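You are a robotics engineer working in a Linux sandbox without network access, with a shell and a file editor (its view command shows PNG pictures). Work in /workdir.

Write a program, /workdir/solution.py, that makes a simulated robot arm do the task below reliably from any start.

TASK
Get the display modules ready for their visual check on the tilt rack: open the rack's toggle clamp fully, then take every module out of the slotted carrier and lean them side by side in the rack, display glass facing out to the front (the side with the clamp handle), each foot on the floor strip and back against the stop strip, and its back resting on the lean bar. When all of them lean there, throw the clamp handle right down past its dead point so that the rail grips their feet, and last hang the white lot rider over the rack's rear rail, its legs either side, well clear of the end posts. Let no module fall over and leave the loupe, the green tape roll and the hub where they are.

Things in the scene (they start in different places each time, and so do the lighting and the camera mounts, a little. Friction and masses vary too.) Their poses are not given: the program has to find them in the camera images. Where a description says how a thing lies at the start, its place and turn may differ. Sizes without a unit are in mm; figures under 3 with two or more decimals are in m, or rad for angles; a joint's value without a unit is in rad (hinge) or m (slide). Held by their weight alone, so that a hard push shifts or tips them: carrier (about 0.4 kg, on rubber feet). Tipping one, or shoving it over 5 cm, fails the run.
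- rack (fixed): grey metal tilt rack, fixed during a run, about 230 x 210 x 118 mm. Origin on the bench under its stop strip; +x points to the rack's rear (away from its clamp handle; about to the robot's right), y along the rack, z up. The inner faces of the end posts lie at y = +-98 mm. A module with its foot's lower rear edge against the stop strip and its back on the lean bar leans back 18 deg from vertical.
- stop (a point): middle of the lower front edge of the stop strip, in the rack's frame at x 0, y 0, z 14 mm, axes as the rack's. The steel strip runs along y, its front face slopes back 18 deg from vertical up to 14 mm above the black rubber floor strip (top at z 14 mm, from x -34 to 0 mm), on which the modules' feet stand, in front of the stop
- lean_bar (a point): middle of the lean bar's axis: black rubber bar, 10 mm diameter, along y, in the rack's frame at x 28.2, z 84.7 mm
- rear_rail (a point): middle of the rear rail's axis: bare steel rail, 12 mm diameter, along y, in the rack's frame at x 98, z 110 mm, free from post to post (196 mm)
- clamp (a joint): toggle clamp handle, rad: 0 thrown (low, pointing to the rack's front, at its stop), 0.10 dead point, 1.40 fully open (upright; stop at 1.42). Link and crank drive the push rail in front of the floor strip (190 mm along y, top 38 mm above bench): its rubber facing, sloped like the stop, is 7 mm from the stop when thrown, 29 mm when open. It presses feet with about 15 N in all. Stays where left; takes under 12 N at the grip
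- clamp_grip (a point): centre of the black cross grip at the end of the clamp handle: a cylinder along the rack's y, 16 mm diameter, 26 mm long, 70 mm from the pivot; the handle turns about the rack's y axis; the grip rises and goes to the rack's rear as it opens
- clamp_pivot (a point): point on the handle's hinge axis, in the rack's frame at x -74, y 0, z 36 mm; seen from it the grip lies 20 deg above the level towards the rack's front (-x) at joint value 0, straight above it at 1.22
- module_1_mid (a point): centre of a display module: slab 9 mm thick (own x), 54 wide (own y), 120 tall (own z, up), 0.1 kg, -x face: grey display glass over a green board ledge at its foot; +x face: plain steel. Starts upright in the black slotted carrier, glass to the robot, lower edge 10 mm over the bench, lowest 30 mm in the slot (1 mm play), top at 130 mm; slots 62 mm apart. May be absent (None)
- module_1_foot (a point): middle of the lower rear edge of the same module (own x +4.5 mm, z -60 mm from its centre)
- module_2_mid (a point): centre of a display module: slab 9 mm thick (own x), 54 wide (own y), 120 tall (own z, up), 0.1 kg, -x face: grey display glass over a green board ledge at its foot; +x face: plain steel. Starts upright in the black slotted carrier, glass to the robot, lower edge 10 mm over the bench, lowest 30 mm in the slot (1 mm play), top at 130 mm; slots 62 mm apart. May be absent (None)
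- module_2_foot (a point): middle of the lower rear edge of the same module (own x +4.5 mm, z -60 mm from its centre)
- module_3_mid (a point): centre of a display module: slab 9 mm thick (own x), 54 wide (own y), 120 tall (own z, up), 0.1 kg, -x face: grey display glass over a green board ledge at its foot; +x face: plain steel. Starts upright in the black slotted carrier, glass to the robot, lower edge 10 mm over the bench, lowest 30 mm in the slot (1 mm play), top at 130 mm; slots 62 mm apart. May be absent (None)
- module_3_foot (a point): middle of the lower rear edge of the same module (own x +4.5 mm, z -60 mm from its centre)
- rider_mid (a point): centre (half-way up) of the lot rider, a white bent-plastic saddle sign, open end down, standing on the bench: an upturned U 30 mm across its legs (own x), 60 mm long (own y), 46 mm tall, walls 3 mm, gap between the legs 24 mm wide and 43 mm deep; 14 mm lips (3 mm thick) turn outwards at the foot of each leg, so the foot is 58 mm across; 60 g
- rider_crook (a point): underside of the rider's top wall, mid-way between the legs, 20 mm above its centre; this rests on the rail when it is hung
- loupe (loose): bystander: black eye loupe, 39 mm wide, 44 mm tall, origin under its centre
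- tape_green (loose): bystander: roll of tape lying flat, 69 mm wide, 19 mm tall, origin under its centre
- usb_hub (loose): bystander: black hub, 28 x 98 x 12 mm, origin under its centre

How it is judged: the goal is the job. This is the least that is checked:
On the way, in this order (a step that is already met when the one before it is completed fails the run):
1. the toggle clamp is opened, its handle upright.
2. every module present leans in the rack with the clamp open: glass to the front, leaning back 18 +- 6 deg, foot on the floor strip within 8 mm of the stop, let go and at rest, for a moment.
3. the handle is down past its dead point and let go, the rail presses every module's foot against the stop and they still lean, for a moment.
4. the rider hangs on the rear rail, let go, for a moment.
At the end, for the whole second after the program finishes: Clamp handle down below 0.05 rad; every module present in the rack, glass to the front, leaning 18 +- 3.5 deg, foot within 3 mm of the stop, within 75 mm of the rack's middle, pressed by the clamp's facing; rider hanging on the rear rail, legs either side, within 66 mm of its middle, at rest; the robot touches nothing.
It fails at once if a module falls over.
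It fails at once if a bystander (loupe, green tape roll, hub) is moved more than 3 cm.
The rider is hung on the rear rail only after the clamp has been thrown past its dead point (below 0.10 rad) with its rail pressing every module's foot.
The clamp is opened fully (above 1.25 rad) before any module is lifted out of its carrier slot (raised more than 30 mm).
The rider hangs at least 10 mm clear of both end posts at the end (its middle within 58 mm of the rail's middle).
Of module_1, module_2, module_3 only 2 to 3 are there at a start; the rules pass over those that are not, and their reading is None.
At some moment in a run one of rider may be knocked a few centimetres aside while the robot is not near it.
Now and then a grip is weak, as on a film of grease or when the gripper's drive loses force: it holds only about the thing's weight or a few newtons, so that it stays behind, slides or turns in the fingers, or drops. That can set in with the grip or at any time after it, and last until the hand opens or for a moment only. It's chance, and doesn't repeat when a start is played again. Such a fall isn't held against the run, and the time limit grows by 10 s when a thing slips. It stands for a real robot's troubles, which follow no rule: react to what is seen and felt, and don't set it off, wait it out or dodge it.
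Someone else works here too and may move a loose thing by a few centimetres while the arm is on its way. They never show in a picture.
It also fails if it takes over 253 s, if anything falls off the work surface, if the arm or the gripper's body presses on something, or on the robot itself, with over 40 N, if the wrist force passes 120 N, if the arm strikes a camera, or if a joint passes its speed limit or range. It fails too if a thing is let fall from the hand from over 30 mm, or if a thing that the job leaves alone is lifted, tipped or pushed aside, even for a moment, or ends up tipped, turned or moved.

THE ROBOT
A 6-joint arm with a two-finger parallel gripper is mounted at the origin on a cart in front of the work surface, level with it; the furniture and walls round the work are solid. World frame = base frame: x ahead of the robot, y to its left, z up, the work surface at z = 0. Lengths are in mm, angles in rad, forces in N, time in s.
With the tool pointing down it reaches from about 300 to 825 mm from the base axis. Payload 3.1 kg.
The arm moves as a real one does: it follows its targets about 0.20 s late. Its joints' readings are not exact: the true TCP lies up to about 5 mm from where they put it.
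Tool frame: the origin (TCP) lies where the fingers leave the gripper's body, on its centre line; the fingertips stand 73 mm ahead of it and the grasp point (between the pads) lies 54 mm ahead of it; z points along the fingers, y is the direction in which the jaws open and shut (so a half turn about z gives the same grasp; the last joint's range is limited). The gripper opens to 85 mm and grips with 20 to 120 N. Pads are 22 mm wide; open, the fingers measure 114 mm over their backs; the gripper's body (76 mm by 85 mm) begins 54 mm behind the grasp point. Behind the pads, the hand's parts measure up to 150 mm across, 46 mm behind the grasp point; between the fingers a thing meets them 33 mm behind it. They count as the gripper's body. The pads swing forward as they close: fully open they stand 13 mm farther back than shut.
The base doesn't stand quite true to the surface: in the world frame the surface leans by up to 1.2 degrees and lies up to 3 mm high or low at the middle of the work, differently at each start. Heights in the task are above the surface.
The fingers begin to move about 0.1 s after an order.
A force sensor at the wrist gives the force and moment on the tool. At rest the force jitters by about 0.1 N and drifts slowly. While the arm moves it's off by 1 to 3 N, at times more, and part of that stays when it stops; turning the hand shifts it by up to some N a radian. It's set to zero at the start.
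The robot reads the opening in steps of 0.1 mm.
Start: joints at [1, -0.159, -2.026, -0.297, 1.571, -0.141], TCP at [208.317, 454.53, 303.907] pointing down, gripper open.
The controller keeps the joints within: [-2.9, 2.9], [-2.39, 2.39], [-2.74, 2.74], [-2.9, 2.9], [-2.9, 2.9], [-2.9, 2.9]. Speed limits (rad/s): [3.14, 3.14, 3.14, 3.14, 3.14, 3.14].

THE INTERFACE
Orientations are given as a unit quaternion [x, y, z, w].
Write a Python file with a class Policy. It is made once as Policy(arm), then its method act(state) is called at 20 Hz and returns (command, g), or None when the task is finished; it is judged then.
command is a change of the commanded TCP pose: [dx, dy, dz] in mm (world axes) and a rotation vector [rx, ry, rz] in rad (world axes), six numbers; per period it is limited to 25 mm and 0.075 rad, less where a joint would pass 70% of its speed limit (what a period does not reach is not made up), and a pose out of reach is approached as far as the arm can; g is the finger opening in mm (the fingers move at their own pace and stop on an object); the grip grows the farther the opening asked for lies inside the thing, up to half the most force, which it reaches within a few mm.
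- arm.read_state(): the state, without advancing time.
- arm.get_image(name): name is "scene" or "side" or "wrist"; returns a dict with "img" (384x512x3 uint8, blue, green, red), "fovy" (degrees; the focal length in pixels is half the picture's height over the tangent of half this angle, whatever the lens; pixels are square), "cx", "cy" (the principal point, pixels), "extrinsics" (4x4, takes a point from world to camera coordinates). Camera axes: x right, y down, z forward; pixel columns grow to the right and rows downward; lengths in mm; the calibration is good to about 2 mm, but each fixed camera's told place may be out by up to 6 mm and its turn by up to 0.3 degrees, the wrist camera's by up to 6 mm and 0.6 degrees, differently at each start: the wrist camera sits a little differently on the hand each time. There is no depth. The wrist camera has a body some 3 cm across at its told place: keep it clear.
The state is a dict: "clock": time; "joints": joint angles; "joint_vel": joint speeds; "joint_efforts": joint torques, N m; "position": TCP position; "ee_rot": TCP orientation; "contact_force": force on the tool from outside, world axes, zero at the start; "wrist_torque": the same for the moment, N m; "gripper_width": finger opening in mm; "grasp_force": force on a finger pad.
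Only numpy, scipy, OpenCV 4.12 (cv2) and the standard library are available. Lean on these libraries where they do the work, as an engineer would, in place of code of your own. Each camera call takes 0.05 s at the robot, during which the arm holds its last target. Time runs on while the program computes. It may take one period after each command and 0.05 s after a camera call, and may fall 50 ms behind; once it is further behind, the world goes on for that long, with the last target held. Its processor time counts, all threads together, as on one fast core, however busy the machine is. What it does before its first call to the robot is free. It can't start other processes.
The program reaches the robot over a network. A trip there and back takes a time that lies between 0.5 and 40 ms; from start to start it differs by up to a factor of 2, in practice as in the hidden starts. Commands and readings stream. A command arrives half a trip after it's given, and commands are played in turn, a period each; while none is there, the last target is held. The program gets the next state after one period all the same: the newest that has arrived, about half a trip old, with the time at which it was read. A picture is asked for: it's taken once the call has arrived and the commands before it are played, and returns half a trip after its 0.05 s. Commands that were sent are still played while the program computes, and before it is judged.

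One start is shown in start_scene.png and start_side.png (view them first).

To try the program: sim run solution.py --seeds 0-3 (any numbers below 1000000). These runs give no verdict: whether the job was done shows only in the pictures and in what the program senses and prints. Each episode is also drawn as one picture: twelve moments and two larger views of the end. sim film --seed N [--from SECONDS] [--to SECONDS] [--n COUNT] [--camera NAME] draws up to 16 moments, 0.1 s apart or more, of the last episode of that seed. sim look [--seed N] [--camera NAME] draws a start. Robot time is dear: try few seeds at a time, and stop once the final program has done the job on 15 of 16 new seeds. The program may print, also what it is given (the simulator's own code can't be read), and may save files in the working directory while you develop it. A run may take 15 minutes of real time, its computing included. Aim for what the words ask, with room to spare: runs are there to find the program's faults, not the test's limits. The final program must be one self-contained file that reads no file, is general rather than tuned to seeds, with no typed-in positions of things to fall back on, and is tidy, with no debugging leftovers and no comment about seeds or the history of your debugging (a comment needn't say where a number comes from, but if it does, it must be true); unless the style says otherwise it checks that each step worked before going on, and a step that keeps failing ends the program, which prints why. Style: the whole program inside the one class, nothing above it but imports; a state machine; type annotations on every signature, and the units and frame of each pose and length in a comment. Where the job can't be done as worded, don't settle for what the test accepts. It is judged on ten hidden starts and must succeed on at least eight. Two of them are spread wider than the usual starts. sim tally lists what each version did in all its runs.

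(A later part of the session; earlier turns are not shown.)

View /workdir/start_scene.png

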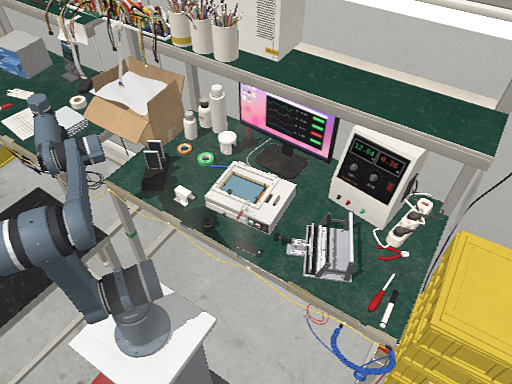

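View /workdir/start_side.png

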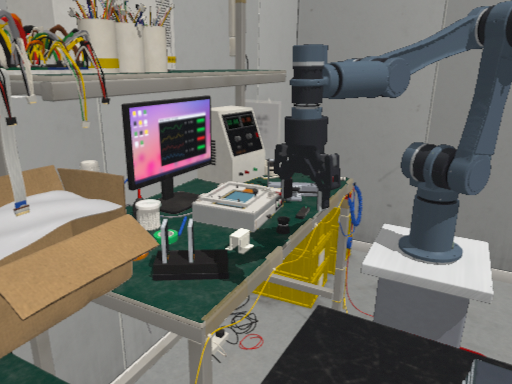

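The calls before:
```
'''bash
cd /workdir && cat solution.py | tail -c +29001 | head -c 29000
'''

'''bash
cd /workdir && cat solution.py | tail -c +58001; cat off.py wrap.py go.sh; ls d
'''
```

```text
ut x (rad)."""
        matrix = np.eye(4)
        matrix[:3, :3] = Rotation.from_euler("ZYX", (yaw, pitch, roll)).as_matrix()
        matrix[:3, 3] = at
        return matrix

    @staticmethod
    def yaw_of(pose: np.ndarray) -> float:
        return float(np.arctan2(pose[1, 0], pose[0, 0]))

    def blend(self, first: np.ndarray, second: np.ndarray, share: float) -> np.ndarray:
        """The pose that lies `share` of the way from `first` to `second`, in their common frame."""
        step = np.linalg.inv(first) @ second
        part = self.pose(share * step[:3, 3])
        part[:3, :3] = Rotation.from_rotvec(share * Rotation.from_matrix(step[:3, :3]).as_rotvec()).as_matrix()
        return first @ part

    def measured_world(self) -> np.ndarray:
        """The TCP as read (mm, world)."""
        tcp = self.pose(self.reading["position"])
        tcp[:3, :3] = Rotation.from_quat(self.reading["ee_rot"]).as_matrix()
        return tcp

    def measured(self) -> np.ndarray:
        """The TCP as read (mm, bench)."""
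        return np.linalg.inv(self.bench) @ self.measured_world()

    def target(self) -> np.ndarray:
        """The TCP as wanted (mm, bench)."""
        return np.linalg.inv(self.bench) @ self.goal

    def aim(self, tcp: np.ndarray) -> None:
        """Sets the TCP wanted (mm, bench)."""
        self.goal = self.bench @ tcp

    def force(self, samples: int = 6) -> np.ndarray:
        """The mean of the latest wrist forces (N, bench axes)."""
        return self.bench[:3, :3].T @ np.mean(list(self.forces)[-samples:], axis=0)

    def wait(self, seconds: float) -> Steps:
        for _ in range(round(seconds / self.PERIOD)):
            yield

    def ramp(self, seconds: float) -> np.ndarray:
        """Shares from 0 to 1, one per period, with a soft start and end."""
        count = int(np.ceil(seconds / self.PERIOD))
        return 0.5 - 0.5 * np.cos(np.pi * np.arange(1, count + 1) / count)

    def move(self, tcp: np.ndarray, speed: float = 380.0, guard: float = 30.0) -> Steps:
        """Moves straight to `tcp` (mm, bench) at up to `speed` mm/s; a resistance of `guard` N stops it."""
        def numbers(pose: np.ndarray) -> np.ndarray:
            # Blending the yaw as a number keeps the last joint from going the long way round.
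            return np.r_[pose[:3, 3], Rotation.from_matrix(pose[:3, :3] * (1, -1, -1)).as_euler("ZYX")]

        start = numbers(self.target())
        step = numbers(tcp) - start
        length = np.linalg.norm(step[:3])
        seconds = max(np.pi / 2 * length / speed, np.pi / 2 * np.linalg.norm(step[3:]) / 1.3,
                      np.sqrt(length / 200), 0.2)
        rest = self.force()
        for share in self.ramp(seconds):
            self.check_held()
            if length > 1 and (rest - self.force(2)) @ step[:3] > guard * length:
                self.aim(self.pose(-5 * step[:3] / length) @ self.measured())
                raise self.Mishap("the hand met something on its way")
            now = start + share * step
            self.aim(self.pose(now[:3], now[3], now[4], now[5] + np.pi))
            yield

    def look(self, spot: np.ndarray, distance: float, yaw: float, roll: float = 0.0, pitch: float = 0.0) -> Steps:
        """A view of `spot` (mm, bench) from `distance` mm; the hand's angles (rad) are in spot's axes."""
        tcp = spot @ self.pose(yaw=yaw, pitch=pitch, roll=np.pi + roll)
        # The camera sits at (71, -20, -70) mm, tool; the spot comes into the picture above the fingers.
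        tcp = tcp @ self.pose((0.1 * distance - 71, 20, 70 - distance))
        # Camera, wrist and hand, each taken as a ball of 45 mm radius (mm, tool), stay short of the shelf.
        front = max((tcp @ (*centre, 1))[0] for centre in ((50, -20, -70), (0, 0, -215), (0, 0, 0)))
        tcp[0, 3] -= max(0.0, front + 45 - self.SHELF_X)
        here = self.target()
        if np.linalg.norm((tcp - here)[:2, 3]) > 250:
            tcp[2, 3] = max(tcp[2, 3], self.CLEAR_Z)
            if here[2, 3] < self.CLEAR_Z:
                here[2, 3] = self.CLEAR_Z
                yield from self.move(here)
        self.opening = self.OPEN
        yield from self.move(tcp)
        return (yield from self.snap())

    def front_views(self, spot: np.ndarray, distance: float) -> Steps:
        """Two views of `spot` (mm, bench; rack axes): down the modules' slope, and from their glass side."""
        views = []
        for roll in (0.25, -0.15):
            views.append((yield from self.look(spot, distance, np.pi / 2, roll)))
        return views

    def snap(self) -> Steps:
        """Lets the arm come to rest and returns a wrist view."""
        yield from self.wait(0.45)
        shot = self.arm.get_image("wrist")
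        focal = shot["img"].shape[0] / 2 / np.tan(np.radians(shot["fovy"]) / 2)
        lens = np.array([[focal, 0, shot["cx"]], [0, focal, shot["cy"]], [0, 0, 1]])
        clear = np.zeros(shot["img"].shape[:2], np.uint8)
        clear[3:232, 3:-3] = 1               # px: above the fingertips
        if self.reading["gripper_width"] > 80:
            clear[232:315, 240:375] = 1      # px: between the open fingers
        return self.View(shot["img"], lens, np.linalg.inv(shot["extrinsics"]), clear)

    # ------------------------------------------------------------------ camera

    @staticmethod
    def mat_features(view: View) -> tuple[np.ndarray, np.ndarray]:
        """SIFT features on the bench's green mat: their rays (camera frame) and descriptors."""
        if "features" not in view.cache:
            green, red = view.image[..., 1], view.image[..., 2]
            mat = ((green > 1.3 * red) & (green < 150)).astype(np.uint8)
            sift = cv2.SIFT_create(1400, contrastThreshold=0.008, enable_precise_upscale=True)
            keys, codes = sift.detectAndCompute(cv2.createCLAHE(4, (8, 8)).apply(green),
                                                cv2.erode(mat, np.ones((7, 7), np.uint8)))
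            pixels = np.array([(*key.pt, 1.0) for key in keys]).reshape(-1, 3)
            view.cache["features"] = pixels @ np.linalg.inv(view.lens).T, codes
        return view.cache["features"]

    def calibrate(self, views: list[View]) -> None:
        """Finds the camera mount and bench plane with which all views agree on the marks on the mat."""
        # Likely size of the unknowns: the mount's shift (mm) and turn (rad), the bench's height and tilt.
        spread = np.array([3.5, 3.5, 3.5, 0.006, 0.006, 0.006, 20.0, 0.05, 0.05])
        told = np.array([view.told for view in views])

        def unpack(scaled: np.ndarray) -> tuple[np.ndarray, np.ndarray]:
            value = scaled * spread
            return self.pose(value[:3], *value[3:6]), self.pose((0, 0, value[6]), 0.0, *value[7:])

        def gaps(scaled: np.ndarray) -> np.ndarray:
            # mm, bench x and y: between the places where two views put the same mark.
            mount, bench = unpack(scaled)
            cameras = np.linalg.inv(bench) @ told @ mount
            ways = np.einsum("mkij,mkj->mki", cameras[owners, :3, :3], rays)
            eyes = cameras[owners, :3, 3]
            spots = eyes[..., :2] - ways[..., :2] * eyes[..., 2:] / ways[..., 2:]
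            return spots[:, 0] - spots[:, 1]

        owners, rays = [], []
        for i, j in combinations(range(len(views)), 2):
            (rays_i, codes_i), (rays_j, codes_j) = self.mat_features(views[i]), self.mat_features(views[j])
            if min(len(rays_i), len(rays_j)) < 2:
                continue
            good = [best for best, second in cv2.BFMatcher().knnMatch(codes_i, codes_j, k=2)
                    if best.distance < 0.75 * second.distance]
            for match in sorted(good, key=lambda match: match.distance)[:80]:
                owners.append((i, j))
                rays.append((rays_i[match.queryIdx], rays_j[match.trainIdx]))
        owners, rays = np.array(owners, int).reshape(-1, 2), np.array(rays).reshape(-1, 2, 3)
        scaled = np.zeros(9)
        for gate, noise in ((30.0, 2.0), (2.0, 0.5)):    # mm
            keep = np.linalg.norm(gaps(scaled), axis=1) < gate
            owners, rays = owners[keep], rays[keep]
            if len(rays) < 40:
                raise self.Abort("too little of the bench mat is seen to calibrate the camera")
            scaled = least_squares(lambda x: np.r_[np.arcsinh(gaps(x).ravel() / noise), 3 * x], scaled).x
        self.mount, self.bench = unpack(scaled)

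    def camera(self, view: View) -> np.ndarray:
        """The true camera pose of a view (mm, bench)."""
        return np.linalg.inv(self.bench) @ view.told @ self.mount

    def project(self, view: View, points: np.ndarray) -> np.ndarray:
        """Image positions (px) of points (mm, bench)."""
        camera = self.camera(view)
        seen = (points - camera[:3, 3]) @ camera[:3, :3] @ view.lens.T
        return seen[..., :2] / np.maximum(seen[..., 2:], 1.0)

    @staticmethod
    def sample(image: np.ndarray, pixels: np.ndarray) -> np.ndarray:
        return cv2.remap(image, pixels.astype(np.float32), None, cv2.INTER_LINEAR)

    @staticmethod
    def shade(view: View, channel: str) -> np.ndarray:
        """A grey image: "white" sets pale things off from coloured ones, "green" black ones from the mat."""
        if channel not in view.cache:
            grey = view.image.min(axis=2) if channel == "white" else view.image[..., 1]
            view.cache[channel] = cv2.GaussianBlur(grey.astype(np.float32), (0, 0), 0.6)
        return view.cache[channel]

    # ------------------------------------------------------------------ edge models
    # A model has a row for each sample: point (mm), direction, rod radius (mm), "either" flag.
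    # Seen from outside, the brighter side lies to the left of the direction, unless "either" is set.

    @staticmethod
    def edge(start: Sequence[float], end: Sequence[float], radius: float = 0.0, step: float = 4.0,
             either: bool = False) -> np.ndarray:
        way = np.subtract(end, start, dtype=float)
        count = max(3, round(np.linalg.norm(way) / step))
        points = start + np.outer((np.arange(count) + 0.5) / count, way)
        return np.c_[points, np.tile((*way / np.linalg.norm(way), radius, either), (count, 1))]

    def outline(self, corners: Sequence[Sequence[float]], z: float, step: float) -> np.ndarray:
        """A level chain of edges through `corners` (x, y; mm), anticlockwise round a bright face."""
        return np.vstack([self.edge((*a, z), (*b, z), step=step) for a, b in zip(corners, corners[1:])])

    def rod(self, start: Sequence[float], end: Sequence[float], radius: float, step: float) -> np.ndarray:
        """Both outlines of a rod round an axis (mm); a negative radius means a dark rod."""
        return np.vstack([self.edge(start, end, radius, step), self.edge(end, start, radius, step)])

    def rack_edges(self, step: float = 5.0) -> np.ndarray:
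        """mm, rack: the front of the base plate (measured in pictures), the rear rail, the lean bar."""
        plate = ((-4, 104), (-40, 104), (-40, 28), (-102, 28), (-102, -28), (-40, -28), (-40, -104), (-4, -104))
        return np.vstack([self.outline(plate, 8.0, step),
                          self.rod(self.RAIL - (0, 96, 0), self.RAIL + (0, 96, 0), 6.0, 2 * step),
                          self.rod((28.2, -96, 84.7), (28.2, 96, 84.7), -5.0, 2 * step)])

    def module_edges(self) -> np.ndarray:
        """mm, own: a module's top face."""
        ends = [self.edge((-3.5 * s, -27 * s, 0), (3.5 * s, -27 * s, 0), step=1.2) for s in (1, -1)]
        sides = [self.edge((4.5 * s, -26 * s, 0), (4.5 * s, 26 * s, 0)) for s in (1, -1)]
        return np.vstack(ends + sides)

    def glass_edges(self, length: float = 92.0) -> np.ndarray:
        """mm, own: the dark glass in its pale frame, down to `length` mm below the top."""
        corners = ((24.5, -length), (24.5, -4), (-24.5, -4), (-24.5, -length))
        return np.vstack([self.edge((-4.5, *a), (-4.5, *b)) for a, b in zip(corners, corners[1:])])

    def held_module_edges(self) -> np.ndarray:
        """mm, own: what the camera sees of a module in the hand."""
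        return np.vstack([self.edge((4.5, -10, 0), (4.5, 26, 0), step=3.0),
                          self.edge((-4.5, 26, 0), (-4.5, 12, 0), step=3.0),
                          self.edge((-4.5, 27, -100), (-4.5, 27, -3), step=6.0),
                          self.edge((3, 27, -120), (-3, 27, -120), step=0.8, either=True),
                          self.edge((3, 27, 0), (-3, 27, 0), step=0.6, either=True)])

    def rider_edges(self) -> np.ndarray:
        """mm, own: the rider's top face and its two lips."""
        top = self.outline(((-15, -30), (15, -30), (15, 30), (-15, 30), (-15, -30)), 0.0, 4.0)
        lip = np.array(((17, -30), (29, -30), (29, 30), (17, 30)))
        return np.vstack([top, self.outline(lip, -43.0, 4.0), self.outline(-lip, -43.0, 4.0)])

    # ------------------------------------------------------------------ fitting

    def slopes(self, view: View, edges: np.ndarray, pose: np.ndarray, reach: int,
               channel: str = "white") -> tuple[np.ndarray, np.ndarray, np.ndarray, np.ndarray]:
        """For each visible sample of a model at `pose` (bench): its point (mm, bench), its image
        position and normal, and the rise in brightness at half-pixel steps up to `reach` px each way."""
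        camera = self.camera(view)
        points = edges[:, :3] @ pose[:3, :3].T + pose[:3, 3]
        across = np.cross(edges[:, 3:6] @ pose[:3, :3].T, points - camera[:3, 3])
        across /= np.linalg.norm(across, axis=1, keepdims=True)
        points = points - edges[:, 6:7] * across
        normals = across @ camera[:3, :2]
        normals /= np.linalg.norm(normals, axis=1, keepdims=True)
        pixels = self.project(view, points)
        offsets = np.arange(-2 * reach - 2, 2 * reach + 3) / 2
        profile = self.sample(self.shade(view, channel), pixels[:, None] + offsets[:, None] * normals[:, None])
        rise = (profile[:, 4:] - profile[:, :-4]) / (profile.mean(axis=1, keepdims=True) + 20)
        rise = np.where(edges[:, 7:] > 0, np.abs(rise), rise)
        visible = self.sample(view.clear, pixels[:, None])[:, 0] > 0
        return points[visible], pixels[visible], normals[visible], rise[visible]

    def fit(self, edges: np.ndarray | list[np.ndarray], pose: np.ndarray, views: list[View],
            freedom: Sequence[float], reaches: Sequence[int]) -> tuple[np.ndarray, float]:
        """Refines `pose` (mm, bench) until a model, or one for each view, lies on the pictures' edges.

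        `freedom` is the likely error along (mm) and about (rad) the model's x, y and z; 0 holds one
        fixed. `reaches` (px) are the search ranges of the passes. Returns the pose and its support:
        the share of the visible samples that lie on an edge.
        """
        models = edges if isinstance(edges, list) else [edges] * len(views)
        free = np.flatnonzero(freedom)

        def moved(scaled: np.ndarray) -> np.ndarray:
            change = np.zeros(6)
            change[free] = scaled * np.array(freedom)[free]
            return pose @ self.pose(change[:3], *change[:2:-1])

        def misses(scaled: np.ndarray) -> np.ndarray:
            shift = moved(scaled) @ back
            return np.concatenate([
                ((self.project(view, points @ shift[:3, :3].T + shift[:3, 3]) - marks) * normals).sum(axis=1)
                for view, points, marks, normals in found])

        scaled, total = np.zeros(len(free)), 0
        for reach in reaches:
            back, found, total = np.linalg.inv(moved(scaled)), [], 0
            steps = np.arange(-2 * reach, 2 * reach + 1) / 2
            for view, model in zip(views, models):
                points, pixels, normals, rise = self.slopes(view, model, moved(scaled), reach)
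                best = np.argmax((rise * (1 - 0.5 * (steps / reach) ** 2))[:, 1:-1], axis=1) + 1
                left, peak, right = (rise[np.arange(len(best)), best + k] for k in (-1, 0, 1))
                between = np.clip(0.25 * (right - left) / np.maximum(2 * peak - left - right, 1e-3), -0.5, 0.5)
                marks, strong = pixels + (steps[best] + between)[:, None] * normals, peak > 0.15
                found.append((view, points[strong], marks[strong], normals[strong]))
                total += len(points)
            scaled = least_squares(lambda x: np.r_[misses(x), x], scaled, loss="cauchy", f_scale=reach / 4).x
        return moved(scaled), float(np.sum(np.abs(misses(scaled)) < 1.2) / max(total, len(models[0])))

    def search(self, edges: np.ndarray, height: float, views: list[View], yaws: np.ndarray,
               count: int) -> list[np.ndarray]:
        """The `count` likeliest upright poses (mm, bench) of a model whose origin is at z = `height`."""
        cell = 2.5                           # mm
        lefts = np.c_[-edges[:, 4], edges[:, 3]]
        flat = edges[:, :2] - edges[:, 6:7] * lefts
        pad = int(np.linalg.norm(flat, axis=1).max() / cell) + 2
        xs, ys = (np.arange(low - pad * cell, high + pad * cell, cell) for low, high in zip(*self.BENCH_AREA))
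        grid = np.stack(np.meshgrid(xs, ys, [height], indexing="ij"), axis=-1)[:, :, 0]
        # For each height in the model, the brightness slopes of all views, laid on a level plane there.
        layers = {}
        for z in np.unique(edges[:, 2]):
            total, seen = np.zeros((2, len(xs), len(ys)), np.float32), np.zeros((len(xs), len(ys)), np.float32)
            for view in views:
                pixels = self.project(view, grid + (0, 0, z))
                light = cv2.GaussianBlur(self.sample(self.shade(view, "white"), pixels), (0, 0), 0.8)
                slope, clear = np.array(np.gradient(np.log(light + 30))), self.sample(view.clear, pixels)
                total += clear * slope / (np.linalg.norm(slope, axis=0) + 0.12)
                seen += clear
            layers[z] = total / np.maximum(seen, min(1.5, len(views)))
        rows, columns = len(xs) - 2 * pad, len(ys) - 2 * pad
        scores = np.zeros((len(yaws), rows, columns), np.float32)
        for score, yaw in zip(scores, yaws):
            turn = self.pose(yaw=yaw)[:2, :2]
            cells = np.rint(flat @ turn.T / cell).astype(int) + pad
            for (i, j), left, z in zip(cells, (lefts @ turn.T).astype(np.float32), edges[:, 2]):
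                score += left[0] * layers[z][0, i:i + rows, j:j + columns]
                score += left[1] * layers[z][1, i:i + rows, j:j + columns]
        best = scores.max(axis=0)
        peaks = np.argwhere(best == maximum_filter(best, int(40 / cell)))
        peaks = peaks[np.argsort(-best[tuple(peaks.T)])[:count]]
        return [self.pose((xs[i + pad], ys[j + pad], height), yaws[scores[:, i, j].argmax()]) for i, j in peaks]

    # ------------------------------------------------------------------ finding things

    def detect_rack(self, views: list[View]) -> np.ndarray:
        """The rack's frame (mm, bench); its rear lies about to the robot's right."""
        guesses = self.search(self.rack_edges(10.0), 0.0, views, np.radians(np.arange(-140, -35, 2.5)), 3)
        fits = [self.fit(self.rack_edges(), guess, views, (5, 5, 0, 0, 0, 0.05), (6, 3)) for guess in guesses]
        return max(fits, key=lambda fit: fit[1])[0]

    def detect_modules(self, views: list[View], glass_in_view: bool) -> list[np.ndarray]:
        """Own frames (mm, bench) of the best row of upright modules, the one nearest the robot first."""
        def in_line(first: np.ndarray, second: np.ndarray) -> bool:
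            step = np.linalg.inv(first) @ second
            off_slot = min(abs(abs(step[0, 3]) - slots * self.SLOT_PITCH) for slots in (1, 2))
            return bool(off_slot < 8 and abs(step[1, 3]) < 12 and abs(self.yaw_of(step)) < 0.15)

        edges, fits = self.module_edges(), []
        for guess in self.search(edges, self.MODULE_TOP_Z, views, np.radians(np.arange(-65, 66, 5)), 10):
            top, support = self.fit(edges, guess, views, (4, 4, 0, 0, 0, 0.1), (4, 3))
            if glass_in_view:
                support = (support + self.fit(self.glass_edges(55.0), top, views, (0.3, 0.3, 0, 0, 0, 0), (2,))[1]) / 2
            if support > (0.68 if glass_in_view else 0.6):
                fits.append((top, support))
        rows = [row for size in (1, 2, 3) for row in combinations(fits, size)
                if all(in_line(a[0], b[0]) for a, b in combinations(row, 2))]
        row = max(rows, key=lambda row: sum(fit[1] for fit in row), default=())
        return sorted((fit[0] for fit in row), key=lambda top: top[0, 3])

    def leaning_top(self, seat: np.ndarray) -> np.ndarray:
        """The own frame (mm, bench) of a module that leans as it should in `seat`."""
        return seat @ self.pose(pitch=self.LEAN) @ self.pose(self.MODULE_TOP)

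    def seat_offset(self, seat: np.ndarray, top: np.ndarray) -> np.ndarray:
        """How far (mm, own axes) a module's top is off its place; 3 mm in x is 5 mm at the foot."""
        return (np.linalg.inv(self.leaning_top(seat)) @ top)[:3, 3]

    def detect_leaning(self, seat: np.ndarray, views: list[View]) -> Optional[np.ndarray]:
        """The own frame (mm, bench) of a module that leans glass out near `seat`, in the front views."""
        models = [self.module_edges(), self.glass_edges()]
        fits = [self.fit(models, self.leaning_top(seat) @ self.pose(shift), views, (3, 5, 3, 0.003, 0, 0.05), (6, 3, 3))
                for shift in ((0, 0, 0), (0, -9, 0), (0, 9, 0), (6, 0, -4), (-3, 0, 12))]
        # The first guess, the proper place, stands unless another is clearly better.
        top, support = max(fits, key=lambda fit: fit[1] + 0.05 * (fit is fits[0]))
        return top if support > 0.58 else None

    def handle_angle(self, views: list[View]) -> float:
        """The handle angle (rad) at which the black grip's outline best matches the pictures."""
        edges = np.vstack([self.rod((0, -12, 0), (0, 12, 0), -8.0, 2.0),
                           *(self.edge((4 * s, -13 * s, 0), (-4 * s, -13 * s, 0), step=2.0) for s in (1, -1))])

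        def score(angle: float) -> float:
            pose = self.rack @ self.grip_centre(angle)
            return sum(np.tanh(3 * self.slopes(view, edges, pose, 1, "green")[3][:, 2]).sum() for view in views)

        return float(max(np.arange(-0.04, self.HANDLE_STOP + 0.05, 0.01), key=score))

    def detect_rider(self, views: list[View]) -> tuple[np.ndarray, float]:
        """The standing rider's own frame (mm, bench) and its support; the rack's bright parts are passed over."""
        edges, fits = self.rider_edges(), [(self.rider, 0.0)]
        for guess in self.search(edges, self.RIDER_TOP_Z, views, np.radians(np.arange(0, 180, 6)), 8):
            if np.any(np.abs((np.linalg.inv(self.rack) @ guess)[:2, 3]) > 130):
                fits.append(self.fit(edges, guess, views, (4, 4, 0, 0, 0, 0.1), (5, 3, 3)))
        return max(fits, key=lambda fit: fit[1])

    def clutter_maps(self, views: list[View]) -> list[np.ndarray]:
        """Three maps round the rider, cells along its own x and y: 1 where there is no bare mat, where a
        thing lies, and where a tall one stands. The flat things near it (tape rolls, pen) are coloured."""
        steps = self.CELL * np.arange(-self.MAP, self.MAP + 1)
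        cells = np.stack(np.meshgrid(steps, steps, [-self.RIDER_TOP_Z], [1.0], indexing="ij"), axis=-1)[:, :, 0, 0]
        cells = (cells @ self.rider.T)[..., :3]    # mm, bench
        # mm, own: the rider's corners, with 2 mm to spare.
        corners = np.array([(x * s, y, z, 1) for x, z in ((17, 0), (31, -43)) for s in (1, -1) for y in (32, -32)])
        inset = cells[..., 0] - self.FRONT_X       # mm from the bench's front edge
        seen, cleared = np.zeros(inset.shape, bool), np.zeros((3, *inset.shape), bool)
        for view in views:
            known = view.clear.copy()
            hull = cv2.convexHull(np.rint(self.project(view, (corners @ self.rider.T)[:, :3])).astype(np.int32))
            cv2.fillConvexPoly(known, hull, 0)
            pixels = self.project(view, cells)
            known = self.sample(known, pixels) > 0
            blue, green, red = cv2.split(self.sample(cv2.medianBlur(view.image, 5), pixels).astype(np.float32))
            mat = (green > 1.15 * red + 3) & (green < red + 80) & (blue > 0.62 * green) & (blue < 1.1 * green)
            rim = (inset < 0) | ((inset < 22) & (red > 55))    # the drop and the pale trim along it
            coloured = np.abs(blue - red) + np.abs(green - red) > 70
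            seen |= known
            cleared |= known & np.array([mat, mat | rim, mat | rim | coloured])
        return [cv2.morphologyEx((seen & ~free).astype(np.float32), cv2.MORPH_OPEN, np.ones((2, 2)))
                for free in cleared]

    def best_gap(self, areas: np.ndarray, reach: float) -> tuple[float, float]:
        """In a line of `areas` (mm^2) through the map's middle, the best within `reach` mm and its place (mm)."""
        places = self.CELL * np.arange(-self.MAP, self.MAP + 1)
        best = np.argmin(np.where(np.abs(places) <= reach, areas + 3 * np.abs(places), np.inf))
        return float(areas[best]), float(places[best])

    def area_in(self, clutter: np.ndarray, half_x: float, half_y: float) -> np.ndarray:
        """For each cell, the clutter (mm^2) within `half_x` and `half_y` (mm, the rider's own axes) of it."""
        size = [2 * round(half / self.CELL) + 1 for half in (half_y, half_x)]
        return cv2.boxFilter(clutter, -1, size, normalize=False) * self.CELL ** 2

    def way_out(self, clutter: np.ndarray) -> np.ndarray:
        """A short slide (mm, bench axes) that pushes nothing and leaves the rider with room all round."""
        under, around = self.area_in(clutter, 29, 30), self.area_in(clutter, 48, 46)
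        reach = np.arange(-22, 23)           # cells
        shifts = np.stack(np.meshgrid(reach, reach, indexing="ij"), axis=-1).reshape(-1, 2)
        cost = self.CELL * np.linalg.norm(shifts, axis=1) + 0.15 * around[tuple((self.MAP + shifts).T)]
        for share in (0.33, 0.67, 1.0):
            cost += under[tuple((self.MAP + np.rint(share * shifts).astype(int)).T)]
        return self.rider[:3, :2] @ (self.CELL * shifts[cost.argmin()])
```

```text
import numpy as np,cv2,pickle,time
from scipy.spatial.transform import Rotation
from solution import Policy as P0
src=open('wrap.py').read(); exec(src[src.index('def _fmt'):src.index('class Policy')])
np.set_printoptions(precision=2,suppress=True,linewidth=170)
class P(P0):
    def dbg(s,*a): print('    ',' '.join(map(_fmt,a)))
def load(k):
    f=open(f'd/r{k}.pkl','rb');R=[]
    try:
        while True:R.append(pickle.load(f))
    except Exception:pass
    p=P(None);p.reading={'clock':0}
    V=[P.View(*r[2]) for r in R if r[0]=='view']
    for v,r in zip(V,[r for r in R if r[0]=='view']): v.st=r[1]
    says=[r for r in R if r[0]=='say']
    for a,b in says[-1][3].items(): setattr(p,a,b)
    return p,V,[r for r in R if r[0]=='st'],says
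def draw(p,v,items,z=2):
    im=cv2.resize(v.image,None,fx=z,fy=z,interpolation=cv2.INTER_CUBIC)
    for e,T in items:
        for q in p.slopes(v,e,T,1)[1]: cv2.circle(im,tuple(np.rint((q+.5)*z-.5).astype(int)),1,(0,0,255),-1)
    return im
def mont(I,n,fn='m.png'):
    I=list(I)+[np.zeros_like(I[0])]*(-len(I)%n)
    cv2.imwrite(fn,np.vstack([np.hstack(I[i:i+n]) for i in range(0,len(I),n)]))
def sheet(V,n=5,s=.75):
    I=[]
    for i,v in V:
        im=cv2.resize(v.image,None,fx=s,fy=s,interpolation=cv2.INTER_AREA);cv2.putText(im,'%d %.1f'%(i,v.st['clock']),(3,15),0,.5,(0,255,255));I.append(im)
    mont(I,n)
def tr(p,S,a,b,k=3,F=None):
  for _,st,g,o in S[::k]:
    if a<st['clock']<b:
      Ri=np.linalg.inv(p.bench@(p.rack if F is None else F));m=(Ri@np.r_[st['position'],1])[:3];print('%.2f'%st['clock'],m.round(1),(m-(Ri@g)[:3,3]).round(1),(Ri[:3,:3]@st['contact_force']).round(1),Ri[:3,:3]@st['wrist_torque'],'%.0f %.1f %.1f'%(o,st['gripper_width'],st['grasp_force']))
def at(V,t): return min(V,key=lambda v:abs(v.st['clock']-t))
def swing(p,S,a,b,k=3):
  Ri=np.linalg.inv(p.bench@p.rack)
  for _,st,g,o in S[::k]:
    if a<st['clock']<b:
      p.reading=st;T=Ri@p.measured_world();G=Ri@g;c=(T@[0,0,57,1])[:3]-p.PIVOT;d=(G@[0,0,57,1])[:3]-p.PIVOT;an=np.arctan2(c[2],-c[0])-.349
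      print('%.2f a=%.2f/%.2f r=%.1f/%.1f y=%.1f/%.1f'%(st['clock'],an,np.arctan2(d[2],-d[0])-.349,np.hypot(c[0],c[2]),np.hypot(d[0],d[2]),c[1],d[1]),(Ri[:3,:3]@st['contact_force']@p.grip_centre(an)[:3,:3]).round(1),'%.1f %.0f'%(st['gripper_width'],st['grasp_force']),np.abs(st['joint_vel']).max().round(2))

import pickle as _pk, os as _os
_P=Policy
def _fmt(a):
    if isinstance(a,np.ndarray) and a.shape==(4,4):
        return '<%s %s>'%(np.round(a[:3,3],1),np.round(np.degrees(Rotation.from_matrix(a[:3,:3]).as_euler('ZYX')),1))
    if isinstance(a,(tuple,list)): return '('+' '.join(map(_fmt,a))+')'
    if isinstance(a,(float,np.floating)): return '%.2f'%a
    if isinstance(a,np.ndarray): return np.array2string(a,precision=3,suppress_small=True,max_line_width=200)
    return str(a)
class Policy(_P):
    def __init__(s,arm):
        super().__init__(arm)
        k=0
        while True:
            try: s._f=open(f'/workdir/d/r{k}.pkl','xb');break
            except FileExistsError:k+=1
        print('log',k); s._n=0
    def _w(s,*a): _pk.dump(a,s._f); s._f.flush()
    def act(s,st):
        f=st['grasp_force']
        if s.held_width and f<50 and getattr(s,'_pf',0)>=50: print('     WEAK %.1f'%st['clock'],round(f,1))
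        s._pf=f
        r=super().act(st); s._w('st',st,s.goal,s.opening); return r
    def say(s,t):
        super().say(t); s._w('say',s.reading['clock'],t,dict(bench=s.bench,mount=s.mount,rack=s.rack))
    def dbg(s,*a): print('     %.1f'%s.reading['clock'],' '.join(map(_fmt,a)))
    def snap(s):
        v=yield from super().snap()
        s._w('view',s.reading,(v.image,v.lens,v.told,v.clear)); s._n+=1
        return v
    def detect_leaning(s,seat,views):
        s._best=0;t=super().detect_leaning(seat,views); s.dbg('leaning',None if t is None else s.seat_offset(seat,t).round(1),s._best); return t
    def fit(s,*a):
        r=super().fit(*a); s._best=max(getattr(s,'_best',0),r[1]); s._last=r
        import sys
        fn=sys._getframe(1).f_code.co_name
        if fn in('survey','pick_module','pick_rider'): s.dbg(fn,r)
        if fn=='check_rider' and not getattr(s,'_cr',0)%3: s.dbg('hung',np.linalg.inv(s.rack)@r[0],r[1])
        if fn=='check_rider': s._cr=getattr(s,'_cr',0)+1
        return r
    def handle_angle(s,v):
        a=super().handle_angle(v); s.dbg('handle',a,s.felt_stop); return a
    def detect_rider(s,v):
        a=super().detect_rider(v); s.dbg('rider',a); return a
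    def slide(s,d):
        s.dbg('slide',d); yield from super().slide(d)
    def set_down(s,w,r):
        a=s.measured(); yield from super().set_down(w,r); s.dbg('down',(s.measured()-a)[2,3],s.hold[:3,3].round(1),s.reading['grasp_force'])
cat solution.py wrap.py > dev.py; sim run dev.py --seeds $1
U.pkl
a0.pkl
a1.pkl
h0.pkl
h1.pkl
p0.pkl
r0.pkl
r1.pkl
r10.pkl
r11.pkl
r12.pkl
r13.pkl
r14.pkl
r15.pkl
r16.pkl
r17.pkl
r18.pkl
r19.pkl
r2.pkl
r20.pkl
r21.pkl
r22.pkl
r23.pkl
r24.pkl
r25.pkl
r3.pkl
r4.pkl
r5.pkl
r6.pkl
r7.pkl
r8.pkl
r9.pkl
```

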